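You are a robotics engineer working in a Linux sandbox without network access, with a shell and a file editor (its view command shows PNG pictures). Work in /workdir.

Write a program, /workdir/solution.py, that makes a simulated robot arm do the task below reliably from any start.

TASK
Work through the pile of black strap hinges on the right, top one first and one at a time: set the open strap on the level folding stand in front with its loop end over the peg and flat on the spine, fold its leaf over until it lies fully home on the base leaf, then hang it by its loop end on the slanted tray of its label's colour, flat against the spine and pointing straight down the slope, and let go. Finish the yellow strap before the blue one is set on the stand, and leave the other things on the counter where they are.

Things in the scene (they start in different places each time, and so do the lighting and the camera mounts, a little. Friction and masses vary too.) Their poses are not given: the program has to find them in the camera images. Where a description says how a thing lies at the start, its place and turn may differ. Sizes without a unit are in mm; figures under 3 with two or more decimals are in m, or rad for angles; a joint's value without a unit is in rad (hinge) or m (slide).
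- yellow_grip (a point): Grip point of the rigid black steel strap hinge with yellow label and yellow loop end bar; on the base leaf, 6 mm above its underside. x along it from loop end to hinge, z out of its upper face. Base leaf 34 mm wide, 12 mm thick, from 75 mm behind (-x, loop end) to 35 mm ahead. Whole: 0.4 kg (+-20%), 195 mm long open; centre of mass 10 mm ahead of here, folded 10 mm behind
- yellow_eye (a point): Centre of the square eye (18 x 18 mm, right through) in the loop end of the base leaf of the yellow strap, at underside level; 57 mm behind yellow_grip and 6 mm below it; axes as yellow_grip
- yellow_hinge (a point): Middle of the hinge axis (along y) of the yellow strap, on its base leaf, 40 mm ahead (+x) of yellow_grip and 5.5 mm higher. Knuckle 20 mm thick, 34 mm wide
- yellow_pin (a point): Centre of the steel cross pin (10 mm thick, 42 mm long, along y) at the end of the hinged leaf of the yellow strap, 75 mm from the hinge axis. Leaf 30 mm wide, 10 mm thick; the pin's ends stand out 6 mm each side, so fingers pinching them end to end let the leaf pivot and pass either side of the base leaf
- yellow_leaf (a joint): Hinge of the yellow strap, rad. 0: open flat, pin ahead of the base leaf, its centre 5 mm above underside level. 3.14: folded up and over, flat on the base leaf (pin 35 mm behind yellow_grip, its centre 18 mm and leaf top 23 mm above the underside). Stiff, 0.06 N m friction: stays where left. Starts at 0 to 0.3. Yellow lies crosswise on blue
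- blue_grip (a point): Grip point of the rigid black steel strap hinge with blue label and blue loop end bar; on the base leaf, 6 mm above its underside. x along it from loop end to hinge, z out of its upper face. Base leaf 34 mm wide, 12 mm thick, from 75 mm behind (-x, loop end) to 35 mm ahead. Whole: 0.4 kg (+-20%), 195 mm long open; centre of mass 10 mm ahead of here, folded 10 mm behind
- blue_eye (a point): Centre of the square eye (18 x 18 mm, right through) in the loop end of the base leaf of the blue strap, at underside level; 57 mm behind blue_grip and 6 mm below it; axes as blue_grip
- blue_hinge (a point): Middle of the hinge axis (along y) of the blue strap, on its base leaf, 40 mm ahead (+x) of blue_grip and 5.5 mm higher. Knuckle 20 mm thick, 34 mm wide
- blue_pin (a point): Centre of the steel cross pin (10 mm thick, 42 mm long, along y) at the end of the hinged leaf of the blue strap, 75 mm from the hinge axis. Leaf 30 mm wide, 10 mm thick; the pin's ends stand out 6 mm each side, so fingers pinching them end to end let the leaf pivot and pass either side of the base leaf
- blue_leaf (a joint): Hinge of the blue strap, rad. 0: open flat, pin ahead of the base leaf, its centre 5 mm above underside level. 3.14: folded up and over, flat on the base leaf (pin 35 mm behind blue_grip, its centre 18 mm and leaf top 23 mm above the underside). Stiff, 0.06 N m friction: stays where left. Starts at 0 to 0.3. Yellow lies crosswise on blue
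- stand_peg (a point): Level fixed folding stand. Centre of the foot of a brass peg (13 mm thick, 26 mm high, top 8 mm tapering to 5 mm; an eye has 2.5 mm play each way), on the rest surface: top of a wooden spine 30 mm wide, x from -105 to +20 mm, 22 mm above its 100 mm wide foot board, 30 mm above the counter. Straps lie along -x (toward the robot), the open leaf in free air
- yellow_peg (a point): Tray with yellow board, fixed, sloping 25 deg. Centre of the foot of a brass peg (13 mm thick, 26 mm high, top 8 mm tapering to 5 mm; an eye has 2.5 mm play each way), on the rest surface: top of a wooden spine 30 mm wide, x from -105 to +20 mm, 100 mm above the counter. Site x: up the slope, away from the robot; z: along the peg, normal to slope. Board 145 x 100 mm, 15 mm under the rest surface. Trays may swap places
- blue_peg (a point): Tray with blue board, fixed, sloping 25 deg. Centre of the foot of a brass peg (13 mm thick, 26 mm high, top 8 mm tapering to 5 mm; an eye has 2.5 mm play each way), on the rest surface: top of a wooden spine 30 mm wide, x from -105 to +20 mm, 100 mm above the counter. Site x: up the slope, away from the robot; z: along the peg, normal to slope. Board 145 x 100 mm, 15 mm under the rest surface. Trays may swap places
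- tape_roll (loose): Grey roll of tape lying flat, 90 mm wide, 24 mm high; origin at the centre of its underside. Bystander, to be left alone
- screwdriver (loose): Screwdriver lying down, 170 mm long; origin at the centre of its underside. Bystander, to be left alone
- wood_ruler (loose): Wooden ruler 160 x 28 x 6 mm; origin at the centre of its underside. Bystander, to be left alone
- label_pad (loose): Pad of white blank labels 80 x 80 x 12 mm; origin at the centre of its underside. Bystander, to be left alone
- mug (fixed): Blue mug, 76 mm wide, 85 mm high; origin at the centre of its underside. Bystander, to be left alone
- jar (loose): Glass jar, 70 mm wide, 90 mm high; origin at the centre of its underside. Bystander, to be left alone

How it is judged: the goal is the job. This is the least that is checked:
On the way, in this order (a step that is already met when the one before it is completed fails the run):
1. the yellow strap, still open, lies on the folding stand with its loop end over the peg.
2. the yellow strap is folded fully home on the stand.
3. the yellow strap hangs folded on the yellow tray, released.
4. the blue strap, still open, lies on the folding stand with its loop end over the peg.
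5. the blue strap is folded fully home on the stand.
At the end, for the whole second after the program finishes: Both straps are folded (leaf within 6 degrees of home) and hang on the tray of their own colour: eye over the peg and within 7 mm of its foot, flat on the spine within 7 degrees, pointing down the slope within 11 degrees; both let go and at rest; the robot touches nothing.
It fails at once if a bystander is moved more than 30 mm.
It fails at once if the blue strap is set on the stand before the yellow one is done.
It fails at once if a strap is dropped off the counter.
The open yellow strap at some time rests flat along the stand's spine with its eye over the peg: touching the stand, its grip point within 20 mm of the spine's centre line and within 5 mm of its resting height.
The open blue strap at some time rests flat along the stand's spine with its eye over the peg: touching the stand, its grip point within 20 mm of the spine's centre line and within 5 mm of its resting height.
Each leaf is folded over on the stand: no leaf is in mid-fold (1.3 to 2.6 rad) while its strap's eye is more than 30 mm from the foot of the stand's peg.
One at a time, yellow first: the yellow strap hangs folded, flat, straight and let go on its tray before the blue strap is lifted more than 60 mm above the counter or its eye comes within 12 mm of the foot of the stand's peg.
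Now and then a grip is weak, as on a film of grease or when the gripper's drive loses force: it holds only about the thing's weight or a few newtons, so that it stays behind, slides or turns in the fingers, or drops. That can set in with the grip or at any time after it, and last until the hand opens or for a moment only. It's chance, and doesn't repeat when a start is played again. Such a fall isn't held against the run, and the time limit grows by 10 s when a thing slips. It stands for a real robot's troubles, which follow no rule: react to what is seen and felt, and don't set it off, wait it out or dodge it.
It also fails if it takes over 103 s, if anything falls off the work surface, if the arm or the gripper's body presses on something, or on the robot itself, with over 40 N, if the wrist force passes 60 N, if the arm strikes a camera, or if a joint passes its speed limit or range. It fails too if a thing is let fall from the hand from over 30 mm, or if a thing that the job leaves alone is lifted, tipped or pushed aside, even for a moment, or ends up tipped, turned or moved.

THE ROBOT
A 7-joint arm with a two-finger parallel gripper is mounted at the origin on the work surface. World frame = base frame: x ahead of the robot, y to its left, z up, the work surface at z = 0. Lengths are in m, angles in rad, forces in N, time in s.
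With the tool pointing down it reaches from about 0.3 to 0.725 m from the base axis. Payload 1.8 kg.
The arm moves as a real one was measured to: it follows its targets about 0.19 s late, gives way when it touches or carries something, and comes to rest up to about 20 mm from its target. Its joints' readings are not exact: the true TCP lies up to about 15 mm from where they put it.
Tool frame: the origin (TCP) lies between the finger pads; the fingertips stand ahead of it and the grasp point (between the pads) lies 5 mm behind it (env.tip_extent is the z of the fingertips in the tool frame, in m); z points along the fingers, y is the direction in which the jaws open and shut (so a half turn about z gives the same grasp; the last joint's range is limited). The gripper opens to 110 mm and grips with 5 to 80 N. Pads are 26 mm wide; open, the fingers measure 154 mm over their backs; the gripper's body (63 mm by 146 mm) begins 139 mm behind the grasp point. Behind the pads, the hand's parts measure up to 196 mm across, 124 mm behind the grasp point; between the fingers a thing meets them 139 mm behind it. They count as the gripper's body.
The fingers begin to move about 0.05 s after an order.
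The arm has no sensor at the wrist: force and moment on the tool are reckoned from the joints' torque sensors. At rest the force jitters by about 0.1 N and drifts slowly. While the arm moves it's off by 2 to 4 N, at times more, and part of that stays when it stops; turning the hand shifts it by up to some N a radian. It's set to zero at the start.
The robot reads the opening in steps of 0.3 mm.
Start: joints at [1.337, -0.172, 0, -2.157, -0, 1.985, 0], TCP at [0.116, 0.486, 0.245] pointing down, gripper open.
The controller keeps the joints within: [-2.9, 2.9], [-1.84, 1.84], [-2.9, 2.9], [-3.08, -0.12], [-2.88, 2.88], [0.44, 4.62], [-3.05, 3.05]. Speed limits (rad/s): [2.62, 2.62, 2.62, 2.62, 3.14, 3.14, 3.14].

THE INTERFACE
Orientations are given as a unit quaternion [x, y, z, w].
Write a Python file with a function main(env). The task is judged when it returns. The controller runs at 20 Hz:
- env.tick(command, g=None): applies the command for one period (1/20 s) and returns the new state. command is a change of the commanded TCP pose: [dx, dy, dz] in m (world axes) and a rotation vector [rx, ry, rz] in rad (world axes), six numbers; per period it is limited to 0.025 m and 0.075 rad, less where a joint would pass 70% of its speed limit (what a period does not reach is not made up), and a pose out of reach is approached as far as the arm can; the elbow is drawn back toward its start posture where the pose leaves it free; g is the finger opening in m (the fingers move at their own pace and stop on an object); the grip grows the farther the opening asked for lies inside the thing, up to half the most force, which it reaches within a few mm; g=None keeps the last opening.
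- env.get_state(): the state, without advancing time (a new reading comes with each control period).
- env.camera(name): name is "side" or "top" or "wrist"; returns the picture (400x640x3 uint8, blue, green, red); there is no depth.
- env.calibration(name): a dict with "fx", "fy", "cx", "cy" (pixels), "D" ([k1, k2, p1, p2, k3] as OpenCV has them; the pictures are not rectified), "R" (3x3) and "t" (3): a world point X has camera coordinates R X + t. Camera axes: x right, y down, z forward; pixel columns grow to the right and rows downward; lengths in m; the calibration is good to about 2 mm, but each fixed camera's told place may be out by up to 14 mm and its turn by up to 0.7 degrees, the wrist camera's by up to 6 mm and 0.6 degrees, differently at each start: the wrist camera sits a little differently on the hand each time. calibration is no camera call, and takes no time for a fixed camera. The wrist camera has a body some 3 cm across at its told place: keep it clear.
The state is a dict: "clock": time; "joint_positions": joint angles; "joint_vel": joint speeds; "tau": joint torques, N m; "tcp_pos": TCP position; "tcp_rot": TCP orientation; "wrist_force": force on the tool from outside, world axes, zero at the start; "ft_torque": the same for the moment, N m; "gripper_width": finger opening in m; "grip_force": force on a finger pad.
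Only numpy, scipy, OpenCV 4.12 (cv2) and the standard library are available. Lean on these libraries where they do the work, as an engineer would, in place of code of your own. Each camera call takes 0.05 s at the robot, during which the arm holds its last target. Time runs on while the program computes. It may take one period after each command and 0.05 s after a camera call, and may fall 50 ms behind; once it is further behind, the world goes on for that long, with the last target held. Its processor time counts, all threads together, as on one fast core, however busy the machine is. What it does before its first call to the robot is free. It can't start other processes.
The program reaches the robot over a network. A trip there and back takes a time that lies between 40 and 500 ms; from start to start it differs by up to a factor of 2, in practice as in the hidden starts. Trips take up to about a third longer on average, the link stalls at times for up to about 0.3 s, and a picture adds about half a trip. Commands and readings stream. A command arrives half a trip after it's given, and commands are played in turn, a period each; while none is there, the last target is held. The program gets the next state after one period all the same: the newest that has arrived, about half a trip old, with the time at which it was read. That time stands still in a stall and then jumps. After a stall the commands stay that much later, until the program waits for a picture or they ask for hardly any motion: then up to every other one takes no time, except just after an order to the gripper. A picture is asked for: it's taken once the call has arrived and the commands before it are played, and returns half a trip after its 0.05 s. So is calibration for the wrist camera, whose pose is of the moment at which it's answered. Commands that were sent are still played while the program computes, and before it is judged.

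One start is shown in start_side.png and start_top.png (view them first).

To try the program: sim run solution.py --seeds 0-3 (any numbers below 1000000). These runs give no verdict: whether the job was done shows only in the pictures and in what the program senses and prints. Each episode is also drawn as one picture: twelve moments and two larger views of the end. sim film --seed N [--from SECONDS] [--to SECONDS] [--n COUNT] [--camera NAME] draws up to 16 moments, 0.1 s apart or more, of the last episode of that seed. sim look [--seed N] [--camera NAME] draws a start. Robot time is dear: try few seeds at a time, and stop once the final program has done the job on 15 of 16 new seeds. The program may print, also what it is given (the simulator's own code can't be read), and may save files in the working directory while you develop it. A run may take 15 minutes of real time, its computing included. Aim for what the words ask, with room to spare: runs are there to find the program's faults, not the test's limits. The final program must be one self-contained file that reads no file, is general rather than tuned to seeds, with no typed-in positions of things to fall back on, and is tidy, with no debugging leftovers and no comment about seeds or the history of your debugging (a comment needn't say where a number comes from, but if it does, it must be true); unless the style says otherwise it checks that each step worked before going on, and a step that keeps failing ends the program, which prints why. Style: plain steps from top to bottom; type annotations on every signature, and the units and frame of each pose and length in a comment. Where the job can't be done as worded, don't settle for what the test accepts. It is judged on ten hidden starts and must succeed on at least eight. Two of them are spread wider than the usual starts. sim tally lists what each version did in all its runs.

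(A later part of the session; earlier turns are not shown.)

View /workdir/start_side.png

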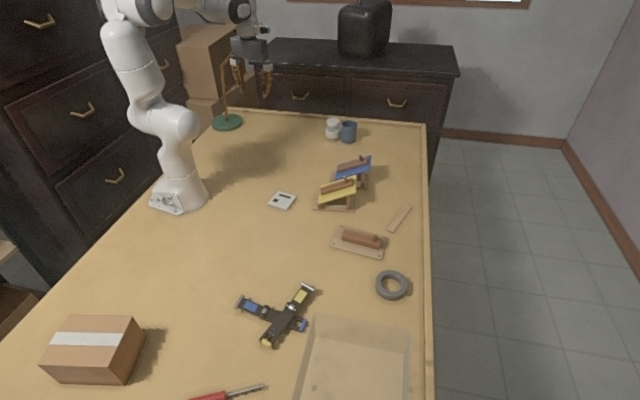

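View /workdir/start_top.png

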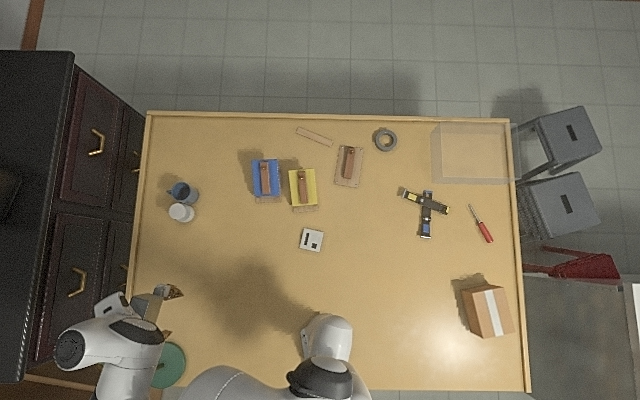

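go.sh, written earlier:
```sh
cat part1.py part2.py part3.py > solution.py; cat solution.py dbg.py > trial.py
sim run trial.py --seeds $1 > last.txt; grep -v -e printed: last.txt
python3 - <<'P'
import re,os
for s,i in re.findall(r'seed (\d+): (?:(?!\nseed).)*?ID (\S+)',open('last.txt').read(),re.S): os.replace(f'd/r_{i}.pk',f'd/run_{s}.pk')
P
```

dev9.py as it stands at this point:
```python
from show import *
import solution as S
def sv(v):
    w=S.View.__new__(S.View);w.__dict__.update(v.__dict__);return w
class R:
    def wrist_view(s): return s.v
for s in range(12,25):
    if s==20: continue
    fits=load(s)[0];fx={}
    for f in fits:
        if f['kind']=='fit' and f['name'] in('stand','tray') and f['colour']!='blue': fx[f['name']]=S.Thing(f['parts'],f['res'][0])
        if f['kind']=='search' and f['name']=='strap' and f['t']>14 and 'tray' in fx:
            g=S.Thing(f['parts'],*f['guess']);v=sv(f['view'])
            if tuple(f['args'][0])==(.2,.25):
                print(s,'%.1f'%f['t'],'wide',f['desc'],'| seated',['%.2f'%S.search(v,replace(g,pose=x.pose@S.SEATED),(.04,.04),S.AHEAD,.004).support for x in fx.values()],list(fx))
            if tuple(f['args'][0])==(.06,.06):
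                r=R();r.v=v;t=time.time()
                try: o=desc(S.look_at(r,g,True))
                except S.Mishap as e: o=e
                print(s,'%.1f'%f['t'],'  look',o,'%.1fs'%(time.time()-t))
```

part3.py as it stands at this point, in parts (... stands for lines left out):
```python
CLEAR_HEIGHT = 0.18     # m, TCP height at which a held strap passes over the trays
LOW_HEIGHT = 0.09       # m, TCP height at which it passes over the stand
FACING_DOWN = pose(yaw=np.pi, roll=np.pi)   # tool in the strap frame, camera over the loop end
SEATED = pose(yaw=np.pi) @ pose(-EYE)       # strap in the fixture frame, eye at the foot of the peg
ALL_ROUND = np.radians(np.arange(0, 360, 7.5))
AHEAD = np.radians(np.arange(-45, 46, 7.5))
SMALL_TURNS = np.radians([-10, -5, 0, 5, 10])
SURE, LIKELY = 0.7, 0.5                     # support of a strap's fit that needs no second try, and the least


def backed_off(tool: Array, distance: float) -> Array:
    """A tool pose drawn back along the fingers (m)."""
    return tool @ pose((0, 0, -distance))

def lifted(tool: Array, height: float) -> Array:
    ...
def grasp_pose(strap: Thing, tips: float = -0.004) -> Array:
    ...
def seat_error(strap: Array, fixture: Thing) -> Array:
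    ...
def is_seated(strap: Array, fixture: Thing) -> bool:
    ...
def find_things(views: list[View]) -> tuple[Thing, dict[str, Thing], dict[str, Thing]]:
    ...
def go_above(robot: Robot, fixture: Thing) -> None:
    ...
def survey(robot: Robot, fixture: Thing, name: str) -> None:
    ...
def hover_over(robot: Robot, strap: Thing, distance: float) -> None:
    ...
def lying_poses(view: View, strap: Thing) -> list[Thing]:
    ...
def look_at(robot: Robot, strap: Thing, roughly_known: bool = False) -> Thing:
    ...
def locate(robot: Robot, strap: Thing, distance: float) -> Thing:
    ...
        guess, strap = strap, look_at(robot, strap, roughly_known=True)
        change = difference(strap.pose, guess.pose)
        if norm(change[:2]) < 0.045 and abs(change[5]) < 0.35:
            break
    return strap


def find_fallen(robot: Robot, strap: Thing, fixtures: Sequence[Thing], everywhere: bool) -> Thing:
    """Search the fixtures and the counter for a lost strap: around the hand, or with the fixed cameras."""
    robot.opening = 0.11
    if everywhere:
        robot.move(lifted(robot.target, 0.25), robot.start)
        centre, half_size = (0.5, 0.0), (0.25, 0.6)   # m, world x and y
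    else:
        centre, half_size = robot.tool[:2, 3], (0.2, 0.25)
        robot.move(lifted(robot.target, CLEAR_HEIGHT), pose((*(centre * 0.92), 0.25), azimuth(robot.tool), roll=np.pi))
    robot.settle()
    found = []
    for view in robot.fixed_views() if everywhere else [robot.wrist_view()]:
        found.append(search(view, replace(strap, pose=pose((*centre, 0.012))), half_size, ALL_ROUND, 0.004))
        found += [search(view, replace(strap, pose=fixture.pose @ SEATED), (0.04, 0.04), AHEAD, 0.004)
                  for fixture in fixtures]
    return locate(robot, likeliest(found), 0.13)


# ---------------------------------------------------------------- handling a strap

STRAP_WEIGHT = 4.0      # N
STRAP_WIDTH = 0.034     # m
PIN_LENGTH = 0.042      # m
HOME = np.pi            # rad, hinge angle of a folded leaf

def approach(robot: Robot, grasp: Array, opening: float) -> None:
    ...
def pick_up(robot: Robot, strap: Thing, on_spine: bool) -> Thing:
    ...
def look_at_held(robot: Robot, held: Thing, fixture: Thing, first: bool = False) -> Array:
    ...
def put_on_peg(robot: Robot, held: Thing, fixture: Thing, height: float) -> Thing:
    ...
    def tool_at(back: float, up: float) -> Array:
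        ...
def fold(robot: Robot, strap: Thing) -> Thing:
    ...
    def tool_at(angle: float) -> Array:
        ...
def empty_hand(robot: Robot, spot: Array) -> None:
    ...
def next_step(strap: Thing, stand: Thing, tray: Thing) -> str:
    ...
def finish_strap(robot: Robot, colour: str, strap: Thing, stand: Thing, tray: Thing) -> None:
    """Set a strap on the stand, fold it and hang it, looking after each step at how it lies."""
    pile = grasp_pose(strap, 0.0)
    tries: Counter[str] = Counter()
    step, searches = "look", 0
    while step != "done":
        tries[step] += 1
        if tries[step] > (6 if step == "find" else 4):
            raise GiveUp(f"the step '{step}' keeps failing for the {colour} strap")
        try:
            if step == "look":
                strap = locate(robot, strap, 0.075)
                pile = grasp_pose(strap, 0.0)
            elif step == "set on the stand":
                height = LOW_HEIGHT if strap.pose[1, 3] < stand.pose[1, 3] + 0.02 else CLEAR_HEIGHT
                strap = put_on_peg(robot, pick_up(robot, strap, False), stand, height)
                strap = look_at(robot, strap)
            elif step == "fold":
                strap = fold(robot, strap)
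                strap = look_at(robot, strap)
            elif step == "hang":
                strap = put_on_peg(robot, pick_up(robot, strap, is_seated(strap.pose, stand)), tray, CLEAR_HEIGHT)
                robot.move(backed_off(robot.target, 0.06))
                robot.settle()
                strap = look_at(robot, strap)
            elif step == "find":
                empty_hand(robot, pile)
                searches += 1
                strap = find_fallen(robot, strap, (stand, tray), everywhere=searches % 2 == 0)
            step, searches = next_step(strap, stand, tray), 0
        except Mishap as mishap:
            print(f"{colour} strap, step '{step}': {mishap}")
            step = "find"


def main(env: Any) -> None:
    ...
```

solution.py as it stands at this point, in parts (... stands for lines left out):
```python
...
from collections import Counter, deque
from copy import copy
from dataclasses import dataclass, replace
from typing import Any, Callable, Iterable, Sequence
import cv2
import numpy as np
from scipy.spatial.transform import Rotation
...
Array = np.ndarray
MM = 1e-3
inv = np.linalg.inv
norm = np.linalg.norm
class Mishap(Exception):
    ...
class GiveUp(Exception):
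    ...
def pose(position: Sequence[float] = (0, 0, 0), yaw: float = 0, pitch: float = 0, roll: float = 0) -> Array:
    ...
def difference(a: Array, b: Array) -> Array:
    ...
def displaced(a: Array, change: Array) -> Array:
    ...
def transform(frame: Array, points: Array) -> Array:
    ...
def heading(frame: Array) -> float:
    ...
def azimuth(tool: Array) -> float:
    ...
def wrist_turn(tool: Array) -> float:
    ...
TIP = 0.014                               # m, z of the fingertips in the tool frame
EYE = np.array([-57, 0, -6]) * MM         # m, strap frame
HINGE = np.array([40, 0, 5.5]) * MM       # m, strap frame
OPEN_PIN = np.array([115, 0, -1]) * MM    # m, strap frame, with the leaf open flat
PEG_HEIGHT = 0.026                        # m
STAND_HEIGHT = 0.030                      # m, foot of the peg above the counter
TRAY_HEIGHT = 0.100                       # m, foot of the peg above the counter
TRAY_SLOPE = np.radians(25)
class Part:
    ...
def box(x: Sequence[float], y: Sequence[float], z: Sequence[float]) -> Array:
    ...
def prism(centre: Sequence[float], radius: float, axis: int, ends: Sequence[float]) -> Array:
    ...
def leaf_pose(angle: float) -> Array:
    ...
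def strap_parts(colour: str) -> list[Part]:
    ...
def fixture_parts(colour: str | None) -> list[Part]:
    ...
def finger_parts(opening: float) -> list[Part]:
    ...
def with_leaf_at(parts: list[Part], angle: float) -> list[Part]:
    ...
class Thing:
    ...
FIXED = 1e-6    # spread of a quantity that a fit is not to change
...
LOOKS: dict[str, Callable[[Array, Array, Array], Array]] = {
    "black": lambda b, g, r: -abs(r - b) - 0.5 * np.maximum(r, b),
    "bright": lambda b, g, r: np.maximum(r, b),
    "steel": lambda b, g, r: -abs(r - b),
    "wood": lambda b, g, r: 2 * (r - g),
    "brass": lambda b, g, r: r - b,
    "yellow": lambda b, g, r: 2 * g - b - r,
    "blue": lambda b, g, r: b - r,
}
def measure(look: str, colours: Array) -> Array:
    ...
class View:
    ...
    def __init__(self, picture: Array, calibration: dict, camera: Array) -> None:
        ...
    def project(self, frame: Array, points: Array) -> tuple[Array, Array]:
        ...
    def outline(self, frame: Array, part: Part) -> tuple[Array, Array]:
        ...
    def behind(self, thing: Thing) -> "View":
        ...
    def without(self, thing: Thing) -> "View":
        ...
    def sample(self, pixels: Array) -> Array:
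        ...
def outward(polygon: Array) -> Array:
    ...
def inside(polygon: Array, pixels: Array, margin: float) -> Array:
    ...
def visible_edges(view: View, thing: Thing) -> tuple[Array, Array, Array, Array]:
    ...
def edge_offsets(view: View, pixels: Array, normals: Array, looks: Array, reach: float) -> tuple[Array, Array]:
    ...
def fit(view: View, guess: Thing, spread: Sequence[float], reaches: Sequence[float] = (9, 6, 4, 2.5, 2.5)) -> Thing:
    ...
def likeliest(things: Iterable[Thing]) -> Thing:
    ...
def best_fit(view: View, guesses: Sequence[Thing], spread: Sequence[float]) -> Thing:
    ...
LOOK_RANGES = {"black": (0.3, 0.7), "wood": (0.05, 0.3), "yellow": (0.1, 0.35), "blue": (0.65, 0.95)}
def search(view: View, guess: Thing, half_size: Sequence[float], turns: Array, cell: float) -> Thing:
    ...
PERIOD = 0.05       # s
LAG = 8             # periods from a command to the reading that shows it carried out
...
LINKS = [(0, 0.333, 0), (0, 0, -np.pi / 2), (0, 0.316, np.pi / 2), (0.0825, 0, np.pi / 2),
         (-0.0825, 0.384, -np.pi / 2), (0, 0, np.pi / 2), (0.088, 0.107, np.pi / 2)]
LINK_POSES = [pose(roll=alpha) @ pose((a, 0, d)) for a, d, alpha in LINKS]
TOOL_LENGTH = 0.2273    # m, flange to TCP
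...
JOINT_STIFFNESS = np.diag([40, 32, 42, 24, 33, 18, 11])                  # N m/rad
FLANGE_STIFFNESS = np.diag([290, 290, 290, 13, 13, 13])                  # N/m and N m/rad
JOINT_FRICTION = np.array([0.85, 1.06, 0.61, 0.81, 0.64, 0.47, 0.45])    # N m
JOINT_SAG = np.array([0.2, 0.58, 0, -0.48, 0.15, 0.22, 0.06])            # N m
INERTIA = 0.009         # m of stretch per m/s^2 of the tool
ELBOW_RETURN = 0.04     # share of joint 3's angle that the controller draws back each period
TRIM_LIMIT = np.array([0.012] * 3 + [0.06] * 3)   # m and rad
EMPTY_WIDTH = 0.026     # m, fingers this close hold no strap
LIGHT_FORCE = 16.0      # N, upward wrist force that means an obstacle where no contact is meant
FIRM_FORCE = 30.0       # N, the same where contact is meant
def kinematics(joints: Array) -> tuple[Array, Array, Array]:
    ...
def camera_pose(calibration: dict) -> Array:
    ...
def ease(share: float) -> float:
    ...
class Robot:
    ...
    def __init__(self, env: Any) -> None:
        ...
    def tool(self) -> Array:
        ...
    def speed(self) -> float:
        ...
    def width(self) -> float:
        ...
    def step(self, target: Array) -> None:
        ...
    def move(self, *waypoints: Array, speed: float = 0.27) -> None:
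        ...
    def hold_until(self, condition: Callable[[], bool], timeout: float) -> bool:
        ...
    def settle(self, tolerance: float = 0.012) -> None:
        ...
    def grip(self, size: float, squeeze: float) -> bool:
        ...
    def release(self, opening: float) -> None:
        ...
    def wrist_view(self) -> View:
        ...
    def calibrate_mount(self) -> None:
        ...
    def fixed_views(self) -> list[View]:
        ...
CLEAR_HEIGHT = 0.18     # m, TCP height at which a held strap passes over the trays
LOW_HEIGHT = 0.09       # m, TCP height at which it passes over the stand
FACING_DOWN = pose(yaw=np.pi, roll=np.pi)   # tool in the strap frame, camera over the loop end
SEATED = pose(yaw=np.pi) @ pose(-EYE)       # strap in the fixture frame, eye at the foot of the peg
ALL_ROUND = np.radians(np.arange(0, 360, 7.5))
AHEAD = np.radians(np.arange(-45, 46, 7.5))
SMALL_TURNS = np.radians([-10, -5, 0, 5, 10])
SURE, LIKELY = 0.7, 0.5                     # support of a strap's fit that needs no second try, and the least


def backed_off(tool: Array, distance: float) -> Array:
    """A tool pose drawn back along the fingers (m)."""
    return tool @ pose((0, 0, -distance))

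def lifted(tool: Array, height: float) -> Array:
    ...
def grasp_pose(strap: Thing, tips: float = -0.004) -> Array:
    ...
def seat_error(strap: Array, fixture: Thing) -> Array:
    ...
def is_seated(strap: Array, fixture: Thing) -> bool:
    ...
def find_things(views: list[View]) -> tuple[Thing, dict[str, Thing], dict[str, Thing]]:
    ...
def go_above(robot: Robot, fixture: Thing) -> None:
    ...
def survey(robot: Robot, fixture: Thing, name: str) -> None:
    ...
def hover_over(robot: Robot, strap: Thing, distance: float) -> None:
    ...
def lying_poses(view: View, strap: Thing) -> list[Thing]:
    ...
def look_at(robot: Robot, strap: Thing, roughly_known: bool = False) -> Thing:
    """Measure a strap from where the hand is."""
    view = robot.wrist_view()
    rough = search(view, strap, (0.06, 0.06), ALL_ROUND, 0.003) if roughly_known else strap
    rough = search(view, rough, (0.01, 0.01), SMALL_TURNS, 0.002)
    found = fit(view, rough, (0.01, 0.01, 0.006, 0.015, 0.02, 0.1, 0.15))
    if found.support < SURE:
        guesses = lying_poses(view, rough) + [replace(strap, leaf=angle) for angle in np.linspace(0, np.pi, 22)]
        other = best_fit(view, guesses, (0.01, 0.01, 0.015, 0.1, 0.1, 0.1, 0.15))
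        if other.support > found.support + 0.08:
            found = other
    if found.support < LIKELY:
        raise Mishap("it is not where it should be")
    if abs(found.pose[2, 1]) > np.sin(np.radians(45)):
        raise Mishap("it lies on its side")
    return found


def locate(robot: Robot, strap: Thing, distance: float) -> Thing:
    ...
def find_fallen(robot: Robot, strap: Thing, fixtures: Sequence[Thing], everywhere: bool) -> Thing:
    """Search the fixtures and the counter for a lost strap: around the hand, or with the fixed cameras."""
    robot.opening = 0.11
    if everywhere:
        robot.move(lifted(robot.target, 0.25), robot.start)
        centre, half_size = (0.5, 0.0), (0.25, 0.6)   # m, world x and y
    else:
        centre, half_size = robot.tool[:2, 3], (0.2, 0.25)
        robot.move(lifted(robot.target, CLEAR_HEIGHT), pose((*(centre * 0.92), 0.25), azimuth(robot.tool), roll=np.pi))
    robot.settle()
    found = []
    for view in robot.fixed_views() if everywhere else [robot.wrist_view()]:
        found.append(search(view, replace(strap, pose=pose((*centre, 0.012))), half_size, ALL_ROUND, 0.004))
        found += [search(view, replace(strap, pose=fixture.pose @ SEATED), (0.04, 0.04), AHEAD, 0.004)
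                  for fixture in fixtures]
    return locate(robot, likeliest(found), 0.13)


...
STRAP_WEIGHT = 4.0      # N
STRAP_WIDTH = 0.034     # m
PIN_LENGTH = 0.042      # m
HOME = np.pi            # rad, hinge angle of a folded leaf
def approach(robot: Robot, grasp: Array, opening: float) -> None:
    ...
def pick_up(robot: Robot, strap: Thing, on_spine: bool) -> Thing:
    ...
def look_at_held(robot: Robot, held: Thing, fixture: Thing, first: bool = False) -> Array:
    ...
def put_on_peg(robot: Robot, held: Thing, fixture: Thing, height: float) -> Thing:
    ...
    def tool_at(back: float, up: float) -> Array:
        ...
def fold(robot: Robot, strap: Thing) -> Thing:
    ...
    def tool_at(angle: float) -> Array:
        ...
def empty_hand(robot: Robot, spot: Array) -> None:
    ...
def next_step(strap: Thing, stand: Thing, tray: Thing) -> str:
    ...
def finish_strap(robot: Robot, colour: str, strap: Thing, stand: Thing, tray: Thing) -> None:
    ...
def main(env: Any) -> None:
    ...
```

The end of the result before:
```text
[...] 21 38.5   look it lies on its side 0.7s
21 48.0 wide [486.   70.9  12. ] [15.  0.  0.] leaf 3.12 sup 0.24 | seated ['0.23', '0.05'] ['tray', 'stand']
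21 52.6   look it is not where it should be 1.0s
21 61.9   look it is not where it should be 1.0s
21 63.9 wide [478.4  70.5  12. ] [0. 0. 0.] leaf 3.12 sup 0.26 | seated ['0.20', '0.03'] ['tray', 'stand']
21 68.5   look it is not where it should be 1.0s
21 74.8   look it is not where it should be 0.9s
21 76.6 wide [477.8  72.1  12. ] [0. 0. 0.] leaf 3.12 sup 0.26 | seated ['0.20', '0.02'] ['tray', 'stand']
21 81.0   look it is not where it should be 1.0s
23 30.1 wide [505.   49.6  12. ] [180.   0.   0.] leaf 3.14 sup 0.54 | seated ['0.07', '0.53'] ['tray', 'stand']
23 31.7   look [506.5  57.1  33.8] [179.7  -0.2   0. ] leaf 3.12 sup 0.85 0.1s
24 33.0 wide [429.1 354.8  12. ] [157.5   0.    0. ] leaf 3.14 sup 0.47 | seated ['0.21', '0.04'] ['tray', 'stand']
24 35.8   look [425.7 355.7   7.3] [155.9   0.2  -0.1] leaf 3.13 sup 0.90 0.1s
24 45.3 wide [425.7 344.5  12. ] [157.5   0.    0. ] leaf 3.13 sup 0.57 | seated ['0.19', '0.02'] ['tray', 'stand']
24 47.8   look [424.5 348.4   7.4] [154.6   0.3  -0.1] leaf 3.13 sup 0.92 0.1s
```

```bash
cd /workdir; python3 - <<'E'
import pickle,cv2,numpy as np
L=[]
for s in (17,19):
    p=pickle.load(open(f'd/run_{s}.pk','rb'))[1]
    L.append(np.hstack([cv2.resize(p[i][60:330,180:500],None,fx=2,fy=2,interpolation=cv2.INTER_CUBIC) for i in (13,14)]))
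cv2.imwrite('m.png',np.vstack(L))
E
```

View /workdir/m.png

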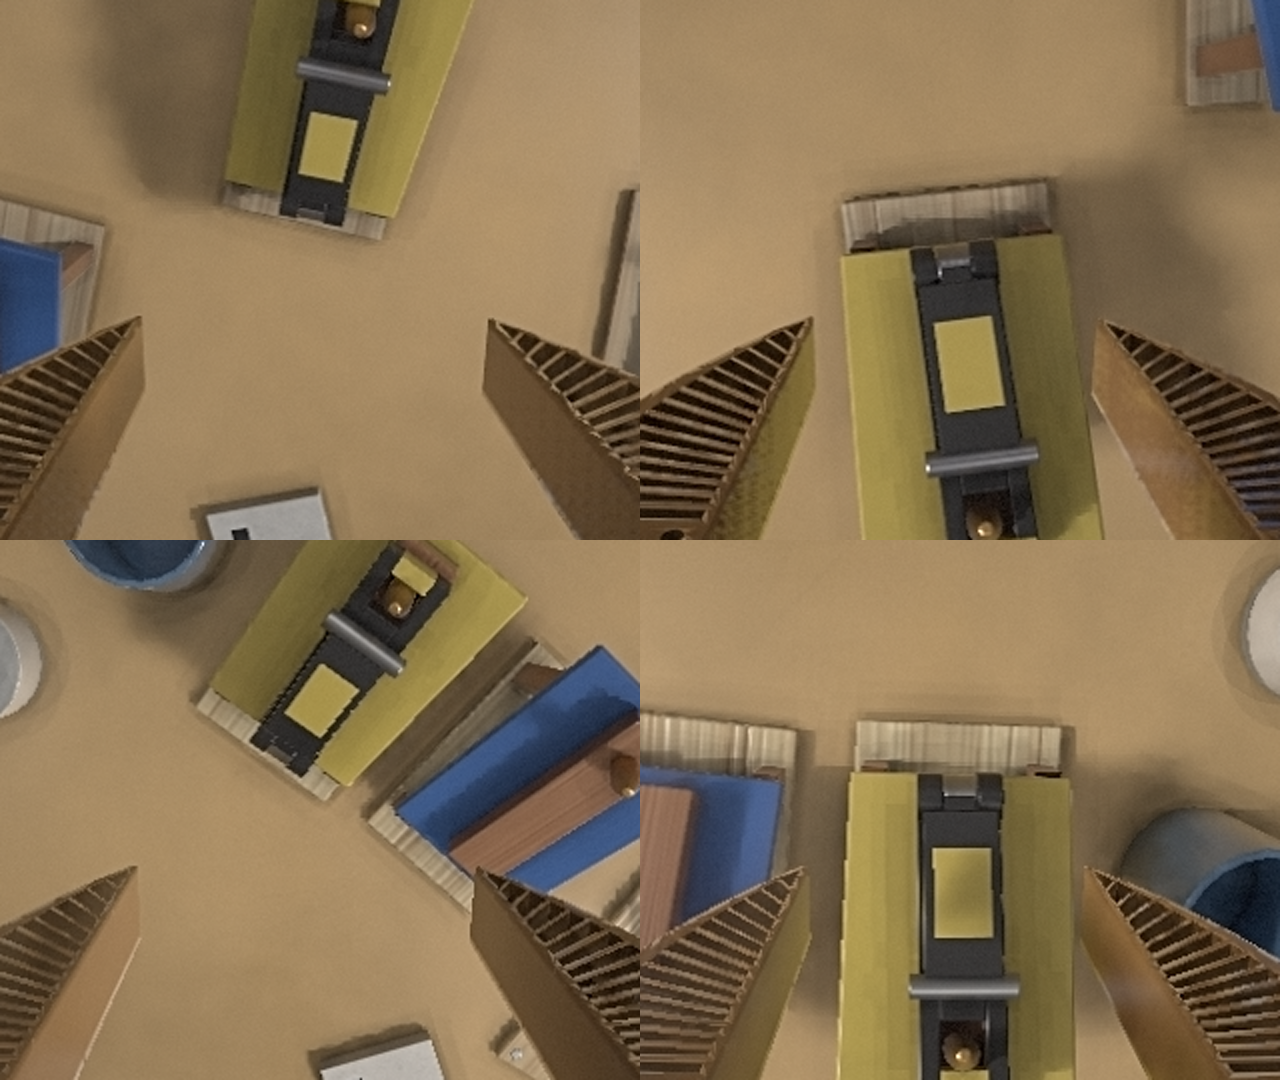

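```bash
cd /workdir; python3 - <<'E'
def sub(f,a,b):
    s=open(f).read();assert s.count(a)==1,(f,a,s.count(a));open(f,'w').write(s.replace(a,b))
sub('part3.py','''    rough = search(view, strap, (0.06, 0.06), ALL_ROUND, 0.003) if roughly_known else strap
    rough = search(view, rough, (0.01, 0.01), SMALL_TURNS, 0.002)
    found = fit(view, rough, (0.01, 0.01, 0.006, 0.015, 0.02, 0.1, 0.15))
    if found.support < SURE:
        guesses = lying_poses(view, rough) + [replace(strap, leaf=angle) for angle in np.linspace(0, np.pi, 22)]
        other = best_fit(view, guesses, (0.01, 0.01, 0.015, 0.1, 0.1, 0.1, 0.15))
''','''    guesses = [strap, search(view, strap, (0.06, 0.06), ALL_ROUND, 0.003)] if roughly_known else [strap]
    guesses = [search(view, guess, (0.01, 0.01), SMALL_TURNS, 0.002) for guess in guesses]
    found = likeliest(fit(view, guess, (0.01, 0.01, 0.006, 0.015, 0.02, 0.1, 0.15)) for guess in guesses)
    if found.support < SURE:
        guesses = lying_poses(view, found) + [replace(strap, leaf=angle) for angle in np.linspace(0, np.pi, 22)]
        other = best_fit(view, guesses, LOOSE_SPREAD)
''')
sub('part3.py','''        found.append(search(view, replace(strap, pose=pose((*centre, 0.012))), half_size, ALL_ROUND, 0.004))
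        found += [search(view, replace(strap, pose=fixture.pose @ SEATED), (0.04, 0.04), AHEAD, 0.004)
                  for fixture in fixtures]
''','''        guesses = [search(view, replace(strap, pose=fixture.pose @ SEATED), (0.03, 0.03), SMALL_TURNS, 0.003)
                   for fixture in fixtures]
        guesses.append(search(view, replace(strap, pose=pose((*centre, 0.012))), half_size, ALL_ROUND, 0.004))
        found += [fit(view, guess, (0.01, 0.01, 0.006, 0.015, 0.02, 0.1, 0.15)) for guess in guesses]
''')
sub('part3.py','SURE, LIKELY =','LOOSE_SPREAD = (0.01, 0.01, 0.015, 0.1, 0.1, 0.1, 0.15)\nSURE, LIKELY =')
sub('dev9.py','''['%.2f'%S.search(v,replace(g,pose=x.pose@S.SEATED),(.04,.04),S.AHEAD,.004).support for x in fx.values()],list(fx))''','''['%.2f'%S.fit(v,u,(0.01, 0.01, 0.006, 0.015, 0.02, 0.1, 0.15)).support for u in [S.search(v,replace(g,pose=x.pose@S.SEATED),(.03,.03),S.SMALL_TURNS,.003) for x in fx.values()]+[S.Thing(f['parts'],*f['res'])]],['%.2f'%S.fit(v,replace(g,pose=x.pose@S.SEATED),(0.01, 0.01, 0.006, 0.015, 0.02, 0.1, 0.15)).support for x in fx.values()])''')
E
cat part1.py part2.py part3.py > solution.py;OMP_NUM_THREADS=1 python3 dev9.py | grep wide
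```

```text
14 15.9 wide [ 583.1 -110.6   12. ] [180.   0.   0.] leaf 0.13 sup 0.44 | seated ['0.22', '0.58', '0.60'] ['0.14', '0.13']
15 21.7 wide [ 523.1 -102.4   12. ] [-172.5    0.     0. ] leaf 0.13 sup 0.46 | seated ['0.00', '0.83', '0.68'] ['0.00', '0.83']
16 16.5 wide [ 452.8 -388.    12. ] [97.5  0.   0. ] leaf 0.00 sup 0.36 | seated ['0.00', '0.18', '0.65'] ['0.00', '0.10']
16 37.2 wide [620.3 -80.9  12. ] [180.   0.   0.] leaf 3.15 sup 0.50 | seated ['0.00', '0.82', '0.81'] ['0.00', '0.81']
17 35.1 wide [631.9 133.5  12. ] [0. 0. 0.] leaf 3.14 sup 0.43 | seated ['0.90', '0.15', '0.43'] ['0.88', '0.14']
17 56.4 wide [ 420.2 -392.4   12. ] [-112.5    0.     0. ] leaf 3.09 sup 0.49 | seated ['0.00', '0.23', '0.79'] ['0.00', '0.10']
17 67.1 wide [ 421.5 -396.5   12. ] [-112.5    0.     0. ] leaf 3.24 sup 0.56 | seated ['0.00', '0.18', '0.76'] ['0.00', '0.25']
18 33.5 wide [336.3  51.4  12. ] [135.   0.   0.] leaf 3.14 sup 0.52 | seated ['0.20', '0.00', '0.83'] ['0.12', '0.11']
19 35.1 wide [547.4 360.1  12. ] [0. 0. 0.] leaf 3.14 sup 0.48 | seated ['0.89', '0.00', '0.39'] ['0.93', '0.00']
19 49.5 wide [543. 347.  12.] [-7.5  0.   0. ] leaf 3.14 sup 0.43 | seated ['0.73', '0.00', '0.45'] ['0.87', '0.00']
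19 75.8 wide [ 485.8 -439.8   12. ] [-112.5    0.     0. ] leaf 3.38 sup 0.29 | seated ['0.00', '0.00', '0.69'] ['0.00', '0.00']
21 30.4 wide [471.5  69.3  12. ] [22.5  0.   0. ] leaf 3.14 sup 0.18 | seated ['0.17', '0.24', '0.15'] ['0.16', '0.24']
21 48.0 wide [486.   70.9  12. ] [15.  0.  0.] leaf 3.12 sup 0.24 | seated ['0.17', '0.05', '0.16'] ['0.26', '0.17']
21 63.9 wide [478.4  70.5  12. ] [0. 0. 0.] leaf 3.12 sup 0.26 | seated ['0.16', '0.24', '0.23'] ['0.09', '0.22']
21 76.6 wide [477.8  72.1  12. ] [0. 0. 0.] leaf 3.12 sup 0.26 | seated ['0.18', '0.19', '0.23'] ['0.13', '0.22']
23 30.1 wide [505.   49.6  12. ] [180.   0.   0.] leaf 3.14 sup 0.54 | seated ['0.20', '0.84', '0.81'] ['0.16', '0.84']
24 33.0 wide [429.1 354.8  12. ] [157.5   0.    0. ] leaf 3.14 sup 0.47 | seated ['0.18', '0.00', '0.82'] ['0.21', '0.25']
24 45.3 wide [425.7 344.5  12. ] [157.5   0.    0. ] leaf 3.13 sup 0.57 | seated ['0.17', '0.10', '0.87'] ['0.30', '0.14']
```

```bash
cd /workdir; python3 - <<'E'
def sub(f,a,b):
    s=open(f).read();assert s.count(a)==1,(f,a,s.count(a));open(f,'w').write(s.replace(a,b))
s=open('part3.py').read();i=s.index('def find_fallen');j=s.index('# ---------------------------------------------------------------- handling')
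s=s[:i]+'''def find_nearby(robot: Robot, strap: Thing, fixtures: Sequence[Thing]) -> Thing:
    """Look for a lost strap from high above the hand's place: on the fixtures' pegs, else on the counter."""
    centre = robot.tool[:2, 3]   # m, world x and y
    robot.opening = 0.11
    robot.move(lifted(robot.target, CLEAR_HEIGHT), pose((*(centre * 0.92), 0.25), azimuth(robot.tool), roll=np.pi))
    robot.settle()
    view = robot.wrist_view()
    found = likeliest(fit(view, replace(strap, pose=fixture.pose @ SEATED), NEAR_SPREAD) for fixture in fixtures)
    if found.support < SURE:
        found = search(view, replace(strap, pose=pose((*centre, 0.012))), (0.2, 0.25), ALL_ROUND, 0.004)
    return locate(robot, found, 0.13)


def find_anywhere(robot: Robot, strap: Thing) -> Thing:
    """Take the arm out of the way and look for a lost strap with the fixed cameras."""
    robot.move(lifted(robot.target, 0.25), robot.start)
    robot.settle()
    strap = replace(strap, pose=pose((0.5, 0, 0.012)))
    found = likeliest(search(view, strap, (0.25, 0.6), ALL_ROUND, 0.004) for view in robot.fixed_views())
    return locate(robot, found, 0.13)


'''+s[j:]
open('part3.py','w').write(s)
sub('part3.py','find_fallen(robot, strap, (stand, tray), everywhere=searches % 2 == 0)','find_nearby(robot, strap, (stand, tray)) if searches % 2 else find_anywhere(robot, strap)')
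sub('part3.py','fit(view, guess, (0.01, 0.01, 0.006, 0.015, 0.02, 0.1, 0.15))','fit(view, guess, NEAR_SPREAD)')
sub('part3.py','''LOOSE_SPREAD = (0.01, 0.01, 0.015, 0.1, 0.1, 0.1, 0.15)
''','''NEAR_SPREAD = (0.01, 0.01, 0.006, 0.015, 0.02, 0.1, 0.15)   # m and rad, see fit(): a strap that lies as expected
LOOSE_SPREAD = (0.01, 0.01, 0.015, 0.1, 0.1, 0.1, 0.15)     # m and rad: one that lies anyhow
''')
sub('part3.py','SURE, LIKELY = 0.7, 0.5 ','SURE, LIKELY = 0.7, 0.55')
E
bash go.sh 20; bash go.sh 17,19,24 "SALT=1;WHICH=[1,2,3]"
```

```text
seed 20: ran (63.64 s, 0.48 s of it while the program computed)
  peaks (forces smoothed over 0.04 s; joint_speed as a share of its limit): {'wrist_N': 8.05, 'joint_speed': 0.44}
    10.6   -> set on the stand sup 0.78 leaf 0.16 [  -61.9  -338.7   -21.2     5.5    -3.  -1401.7]
    19.6   -> fold sup 0.84 leaf 0.09 [  0.9  -1.3  -0.6  -1.4 -11.3   1. ]
    25.4   -> hang sup 0.82 leaf 3.15 [  1.4   0.3  -0.3  -0.6 -15.9  20.2]
    36.2   -> done sup 0.89 leaf 3.13 [-1.2  0.3  2.6 34.4 -8.5  3.8]
    36.2 The yellow strap hangs folded on its tray.
    40.1   -> set on the stand sup 0.90 leaf 0.14 [ -23.9 -284.   -32.5    4.9   -1.4  -70.2]
    48.1   -> fold sup 0.89 leaf 0.07 [ 1.2 -0.6 -1.3 -1.4 -7.9  0.1]
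    53.6   -> hang sup 0.81 leaf 3.16 [ -0.7  -0.3  -4.7  -1.6 -14.    7.2]
    62.2   -> done sup 0.87 leaf 3.10 [-0.6 -1.5  2.1  6.8  2.6  2.6]
    62.2 The blue strap hangs folded on its tray.
    ID 1.3074
seed 20 drawn, picture: /workdir/pics/film_86_20.png
1 run
seed 17: ran (48.52 s, 0.81 s of it while the program computed)
  peaks (forces smoothed over 0.04 s; joint_speed as a share of its limit): {'wrist_N': 6.61, 'joint_speed': 0.49}
    11.8   -> set on the stand sup 0.79 leaf 0.15 [ -349.1  -615.3    57.2  -457.4   266.2 -2090.8]
    plan (np.int64(1), 77)
    18.2 DROP [ 531.7 -126.6   91.5]
    18.8 yellow strap, step 'set on the stand': it slipped out of the fingers
    22.4   -> set on the stand sup 0.80 leaf -0.27 [-15.3  -5.4   3.1  -4.8 -15.1   8.1]
    26.7   best_fit [ 543.5 -122.7   86.2] [-169.    14.4    0.5] leaf 0.04 sup 0.95
    32.0   -> fold sup 0.87 leaf 0.01 [ -0.8  -0.4  -1.1  -4.  -16.2   7.3]
    37.7   -> hang sup 0.83 leaf 3.15 [  1.1   2.1  -1.3  -4.  -19.8  -1. ]
    47.1   -> done sup 0.86 leaf 3.13 [-2.  -1.4  0.9 30.9 -6.4 -6.5]
    47.1 Stopped: test over.
    ID 1.2842
seed 19: ran (48.08 s, 0.76 s of it while the program computed)
  peaks (forces smoothed over 0.04 s; joint_speed as a share of its limit): {'wrist_N': 8.54, 'joint_speed': 0.53}
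    11.7   -> set on the stand sup 0.81 leaf 0.07 [  -97.7  -537.7   -22.4     3.8    -7.2 -2018.1]
    plan (np.int64(1), 62)
    17.4 DROP [453.3  54.2  97.4]
    18.1   best_fit [461.5  61.4  40.7] [-178.2    7.1   -0.3] leaf 0.06 sup 0.92
    18.6 yellow strap, step 'set on the stand': it slipped out of the fingers
    22.4   -> set on the stand sup 0.86 leaf 0.02 [-28.8  -4.   -8.8   3.4   1.9  -7.7]
    30.8   -> fold sup 0.84 leaf -0.01 [ -0.9  -0.2  -2.9   0.4 -10.1  -0.6]
    36.8   -> hang sup 0.84 leaf 3.14 [  1.2   0.7  -3.4   1.1 -16.2   9.8]
    46.6   -> done sup 0.91 leaf 3.14 [-2.4 -0.3  1.7 34.2 -6.2  0.5]
    46.6 Stopped: test over.
    ID 1.2926
seed 24: ran (48.26 s, 1.09 s of it while the program computed)
  peaks (forces smoothed over 0.04 s; joint_speed as a share of its limit): {'wrist_N': 7.0, 'joint_speed': 0.46}
    11.1   -> set on the stand sup 0.75 leaf 0.17 [    8.5  -486.8   -22.9    -0.5     0.5 -1452.4]
    plan (np.int64(2), 16)
    20.9   -> fold sup 0.84 leaf 0.16 [  1.3  -1.4  -1.1  -1.5 -10.1  -2.5]
    23.9 DROP [437.9  64.6  53.7]
    29.6   best_fit [554.3  39.2  40.1] [169.8   1.3   0.5] leaf 0.46 sup 0.87
    29.6   -> fold sup 0.87 leaf 0.46 [  3.   -3.1   0.8  -3.2 -22.7  18.9]
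    36.9   -> hang sup 0.82 leaf 3.14 [  1.5   1.   -1.2   1.7 -24.8  66.5]
    46.8   -> done sup 0.89 leaf 3.12 [-1.7 -0.4  1.8 36.9 -7.1 -0.8]
    46.8 Stopped: test over.
    ID 1.2857
seed 17 drawn, picture: /workdir/pics/film_89_17.png
seed 19 drawn, picture: /workdir/pics/film_89_19.png
seed 24 drawn, picture: /workdir/pics/film_89_24.png
3 run
```

```bash
cd /workdir; bash go.sh 25-30 "SALT=2;WHICH=[3,3,4,6]"
```

```text
seed 25: ran (72.13 s, 0.73 s of it while the program computed)
  peaks (forces smoothed over 0.04 s; joint_speed as a share of its limit): {'wrist_N': 10.44, 'joint_speed': 0.48}
    10.7   -> set on the stand sup 0.78 leaf -0.01 [ -135.2  -241.9   -19.5    -3.8    -3.2 -1683.6]
    plan (np.int64(4), 15)
    19.6   -> fold sup 0.88 leaf 0.01 [  1.6  -0.2  -1.5  -6.4 -15.5   1.3]
    25.2   -> hang sup 0.86 leaf 3.14 [  1.5   0.3  -2.6 -10.3 -19.   -8.9]
    35.0   -> done sup 0.86 leaf 3.11 [-1.6 -0.4  2.2 34.9 -1.9  4.1]
    35.0 The yellow strap hangs folded on its tray.
    38.6   -> set on the stand sup 0.92 leaf 0.07 [ -88.2 -191.   -32.     0.1   -7.7 -258.8]
    41.8 DROP [ 505.1 -243.3   71.7]
    42.4 blue strap, step 'set on the stand': it slipped out of the fingers
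    46.3   -> set on the stand sup 0.95 leaf 0.01 [ -42.2 -101.1  -30.7   -3.1   -4.7  -98.1]
    54.6   -> fold sup 0.86 leaf 0.00 [  1.    1.1  -1.1  -3.1 -12.8   0.9]
    60.4   -> hang sup 0.81 leaf 3.16 [ -0.6   1.6  -3.7  -4.5 -22.6  -7.8]
    70.7   -> done sup 0.90 leaf 3.10 [-0.8 -0.7  2.2 36.8  5.5  0.6]
    70.7 Stopped: test over.
    ID 1.2962
seed 26: ran (78.12 s, 0.86 s of it while the program computed)
  peaks (forces smoothed over 0.04 s; joint_speed as a share of its limit): {'wrist_N': 8.01, 'joint_speed': 0.46}
    11.0   -> set on the stand sup 0.79 leaf 0.10 [ -191.4  -422.9   -20.4     0.6     0.8 -1589.8]
    plan (np.int64(4), 26)
    21.1   -> fold sup 0.90 leaf 0.05 [ 0.9 -1.3 -2.2 -2.5 -7.9  1.6]
    27.1   -> hang sup 0.87 leaf 3.13 [ 1.7 -1.2 -2.   0.6 -3.8 13.7]
    36.6   -> done sup 0.88 leaf 3.14 [-2.2  0.5  1.8 35.4 -4.3 -3.6]
    36.6 The yellow strap hangs folded on its tray.
    40.2   -> set on the stand sup 0.92 leaf 0.05 [-146.8 -353.5  -34.9    8.6   -2.9  148.2]
    43.9 DROP [ 455.6 -200.    93.2]
    44.7 blue strap, step 'set on the stand': it slipped out of the fingers
    49.1   -> set on the stand sup 0.76 leaf -0.04 [-45.8 -68.6 -25.7   8.8  -4.3 -48.7]
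    58.6   best_fit [554.8  20.4  40.1] [179.9  -1.8  -0.7] leaf -0.08 sup 0.65
    59.4   -> fold sup 0.93 leaf -0.01 [ 0.5  0.6 -2.6  1.  -3.2  4.7]
    65.2   -> hang sup 0.87 leaf 3.12 [ 0.9  0.1 -4.6  2.5  0.3 23.2]
    76.6   -> done sup 0.92 leaf 3.11 [-1.4 -0.2  2.  34.6  3.2  4.2]
    76.6 Stopped: test over.
    ID 1.3008
seed 27: ran (48.55 s, 0.59 s of it while the program computed)
  peaks (forces smoothed over 0.04 s; joint_speed as a share of its limit): {'wrist_N': 7.88, 'joint_speed': 0.56}
    11.4   -> set on the stand sup 0.75 leaf 0.03 [  -18.6  -626.8   -93.6  -398.6   311.7 -1818.4]
    plan (np.int64(3), 30)
    21.1   -> fold sup 0.87 leaf 0.09 [ 0.4  2.2 -1.  -2.2 -9.1  2.8]
    26.8   -> hang sup 0.86 leaf 3.15 [  1.3   2.   -0.8  -5.9 -16.5  -5.7]
    29.5 DROP [478.5 179.7 182.8]
    30.2 yellow strap, step 'hang': it slipped out of the fingers
    35.7   -> hang sup 0.94 leaf 3.16 [-172.7  -70.8  -32.5 -147.3  415.1 -718.2]
    47.1   -> done sup 0.88 leaf 3.12 [ -0.5  -3.4   1.6  30.5  -4.7 -13.4]
    47.1 Stopped: test over.
    ID 1.3021
seed 28: ran (34.21 s, 0.44 s of it while the program computed)
  peaks (forces smoothed over 0.04 s; joint_speed as a share of its limit): {'wrist_N': 10.07, 'joint_speed': 0.39}
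    9.2   -> set on the stand sup 0.78 leaf 0.09 [   75.9  -327.1   -17.9     2.1    -2.4 -1004.1]
    plan (np.int64(3), 82)
    16.9   -> fold sup 0.93 leaf 0.17 [  1.3  -1.    0.1   0.6 -16.2   1.6]
    22.5   -> hang sup 0.88 leaf 3.15 [  0.9  -0.    0.1   2.8 -28.1  40.3]
    28.4 DROP [522.3 425.1 117.2]
    32.8   -> done sup 0.87 leaf 3.12 [-0.4  1.2  2.8 35.3 -7.7 -2.4]
    32.8 Stopped: test over.
    ID 1.3042
seed 29: ran (79.35 s, 0.88 s of it while the program computed)
  peaks (forces smoothed over 0.04 s; joint_speed as a share of its limit): {'wrist_N': 13.96, 'joint_speed': 0.48}
    11.3   -> set on the stand sup 0.78 leaf -0.02 [   46.   -413.2  -116.5  -346.8   333.9 -1536.2]
    plan (np.int64(4), 10)
    20.9   -> fold sup 0.87 leaf -0.01 [ 1.8 -0.8 -2.  -3.8 -0.   0.9]
    26.5   -> hang sup 0.80 leaf 3.15 [ 0.   0.2 -5.9 -5.2 -8.4  2.1]
    36.0   -> done sup 0.85 leaf 3.12 [-1.3 -2.   1.8 29.9 -4.2 -5.6]
    36.0 The yellow strap hangs folded on its tray.
    38.7   -> set on the stand sup 0.90 leaf 0.08 [  -0.6 -179.2  -33.6    3.2   -2.2  -91.9]
    41.7 DROP [ 565.  -225.    22.9]
    42.5 blue strap, step 'set on the stand': it slipped out of the fingers
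    46.8   -> set on the stand sup 0.92 leaf 0.02 [   5.6 -161.3  -30.     4.9   -5.    49.7]
    50.1 blue strap, step 'set on the stand': it slipped out of the fingers
    53.9   -> set on the stand sup 0.93 leaf 0.02 [   5.4 -161.1  -30.7    5.    -4.2   54.3]
    62.9   -> fold sup 0.92 leaf -0.00 [-1.4 -1.2 -3.9 -3.3 -1.9  0.1]
    68.6   -> hang sup 0.86 leaf 3.12 [-0.3 -0.8 -4.4 -7.2 -2.9  4.4]
    77.9   -> done sup 0.89 leaf 3.11 [-1.4  0.8  0.6 25.5 -1.6  2.1]
    77.9 Stopped: test over.
    ID 1.2709
seed 30: ran (63.38 s, 5.03 s of it while the program computed)
  peaks (forces smoothed over 0.04 s; joint_speed as a share of its limit): {'wrist_N': 8.22, 'joint_speed': 0.54}
    10.4   -> set on the stand sup 0.74 leaf 0.10 [ -112.8  -522.    -18.3    -3.9    -7.5 -1726.3]
    plan (np.int64(3), 35)
    19.7   best_fit [524.3  33.8  38.6] [177.4   3.2   1.6] leaf 0.04 sup 0.82
    19.7   -> fold sup 0.82 leaf 0.04 [ -0.4  -2.    1.  -31.7 -59.    3.8]
    25.8   -> hang sup 0.78 leaf 3.17 [  0.6  -0.7  -0.7 -30.3 -52.6  36.8]
    28.8 DROP [425.9 174.7 157.1]
    29.4 yellow strap, step 'hang': it slipped out of the fingers
    33.2   best_fit [451.5 143.3  21.6] [  3.8 -26.4   4.2] leaf 3.03 sup 0.36
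    33.2 yellow strap, step 'find': it is not where it should be
    39.9   best_fit [380.8 133.6  -5.1] [-136.4   10.    -2.7] leaf 1.11 sup 0.23
    39.9 yellow strap, step 'find': it is not where it should be
    44.0   best_fit [436.4 144.6  -3.1] [-172.8   -0.4   -7.9] leaf 2.97 sup 0.32
    44.0 yellow strap, step 'find': it is not where it should be
    50.9   best_fit [380.8 133.7  -5.2] [-136.8    9.6   -3.2] leaf 1.12 sup 0.23
    50.9 yellow strap, step 'find': it is not where it should be
    54.9   best_fit [447.4 134.7  30.9] [ 8.8  0.5 80.3] leaf 3.26 sup 0.32
    54.9 yellow strap, step 'find': it is not where it should be
    61.4   best_fit [403.9  75.   55.1] [-80.1  16.8 -23.8] leaf 3.21 sup 0.22
    61.4 yellow strap, step 'find': it is not where it should be
    61.4 Stopped: the step 'find' keeps failing for the yellow strap.
    ID 1.2690
seed 25 drawn, picture: /workdir/pics/film_95_25.png
seed 26 drawn, picture: /workdir/pics/film_95_26.png
seed 27 drawn, picture: /workdir/pics/film_95_27.png
seed 28 drawn, picture: /workdir/pics/film_95_28.png
seed 29 drawn, picture: /workdir/pics/film_95_29.png
seed 30 drawn, picture: /workdir/pics/film_95_30.png
6 run
```

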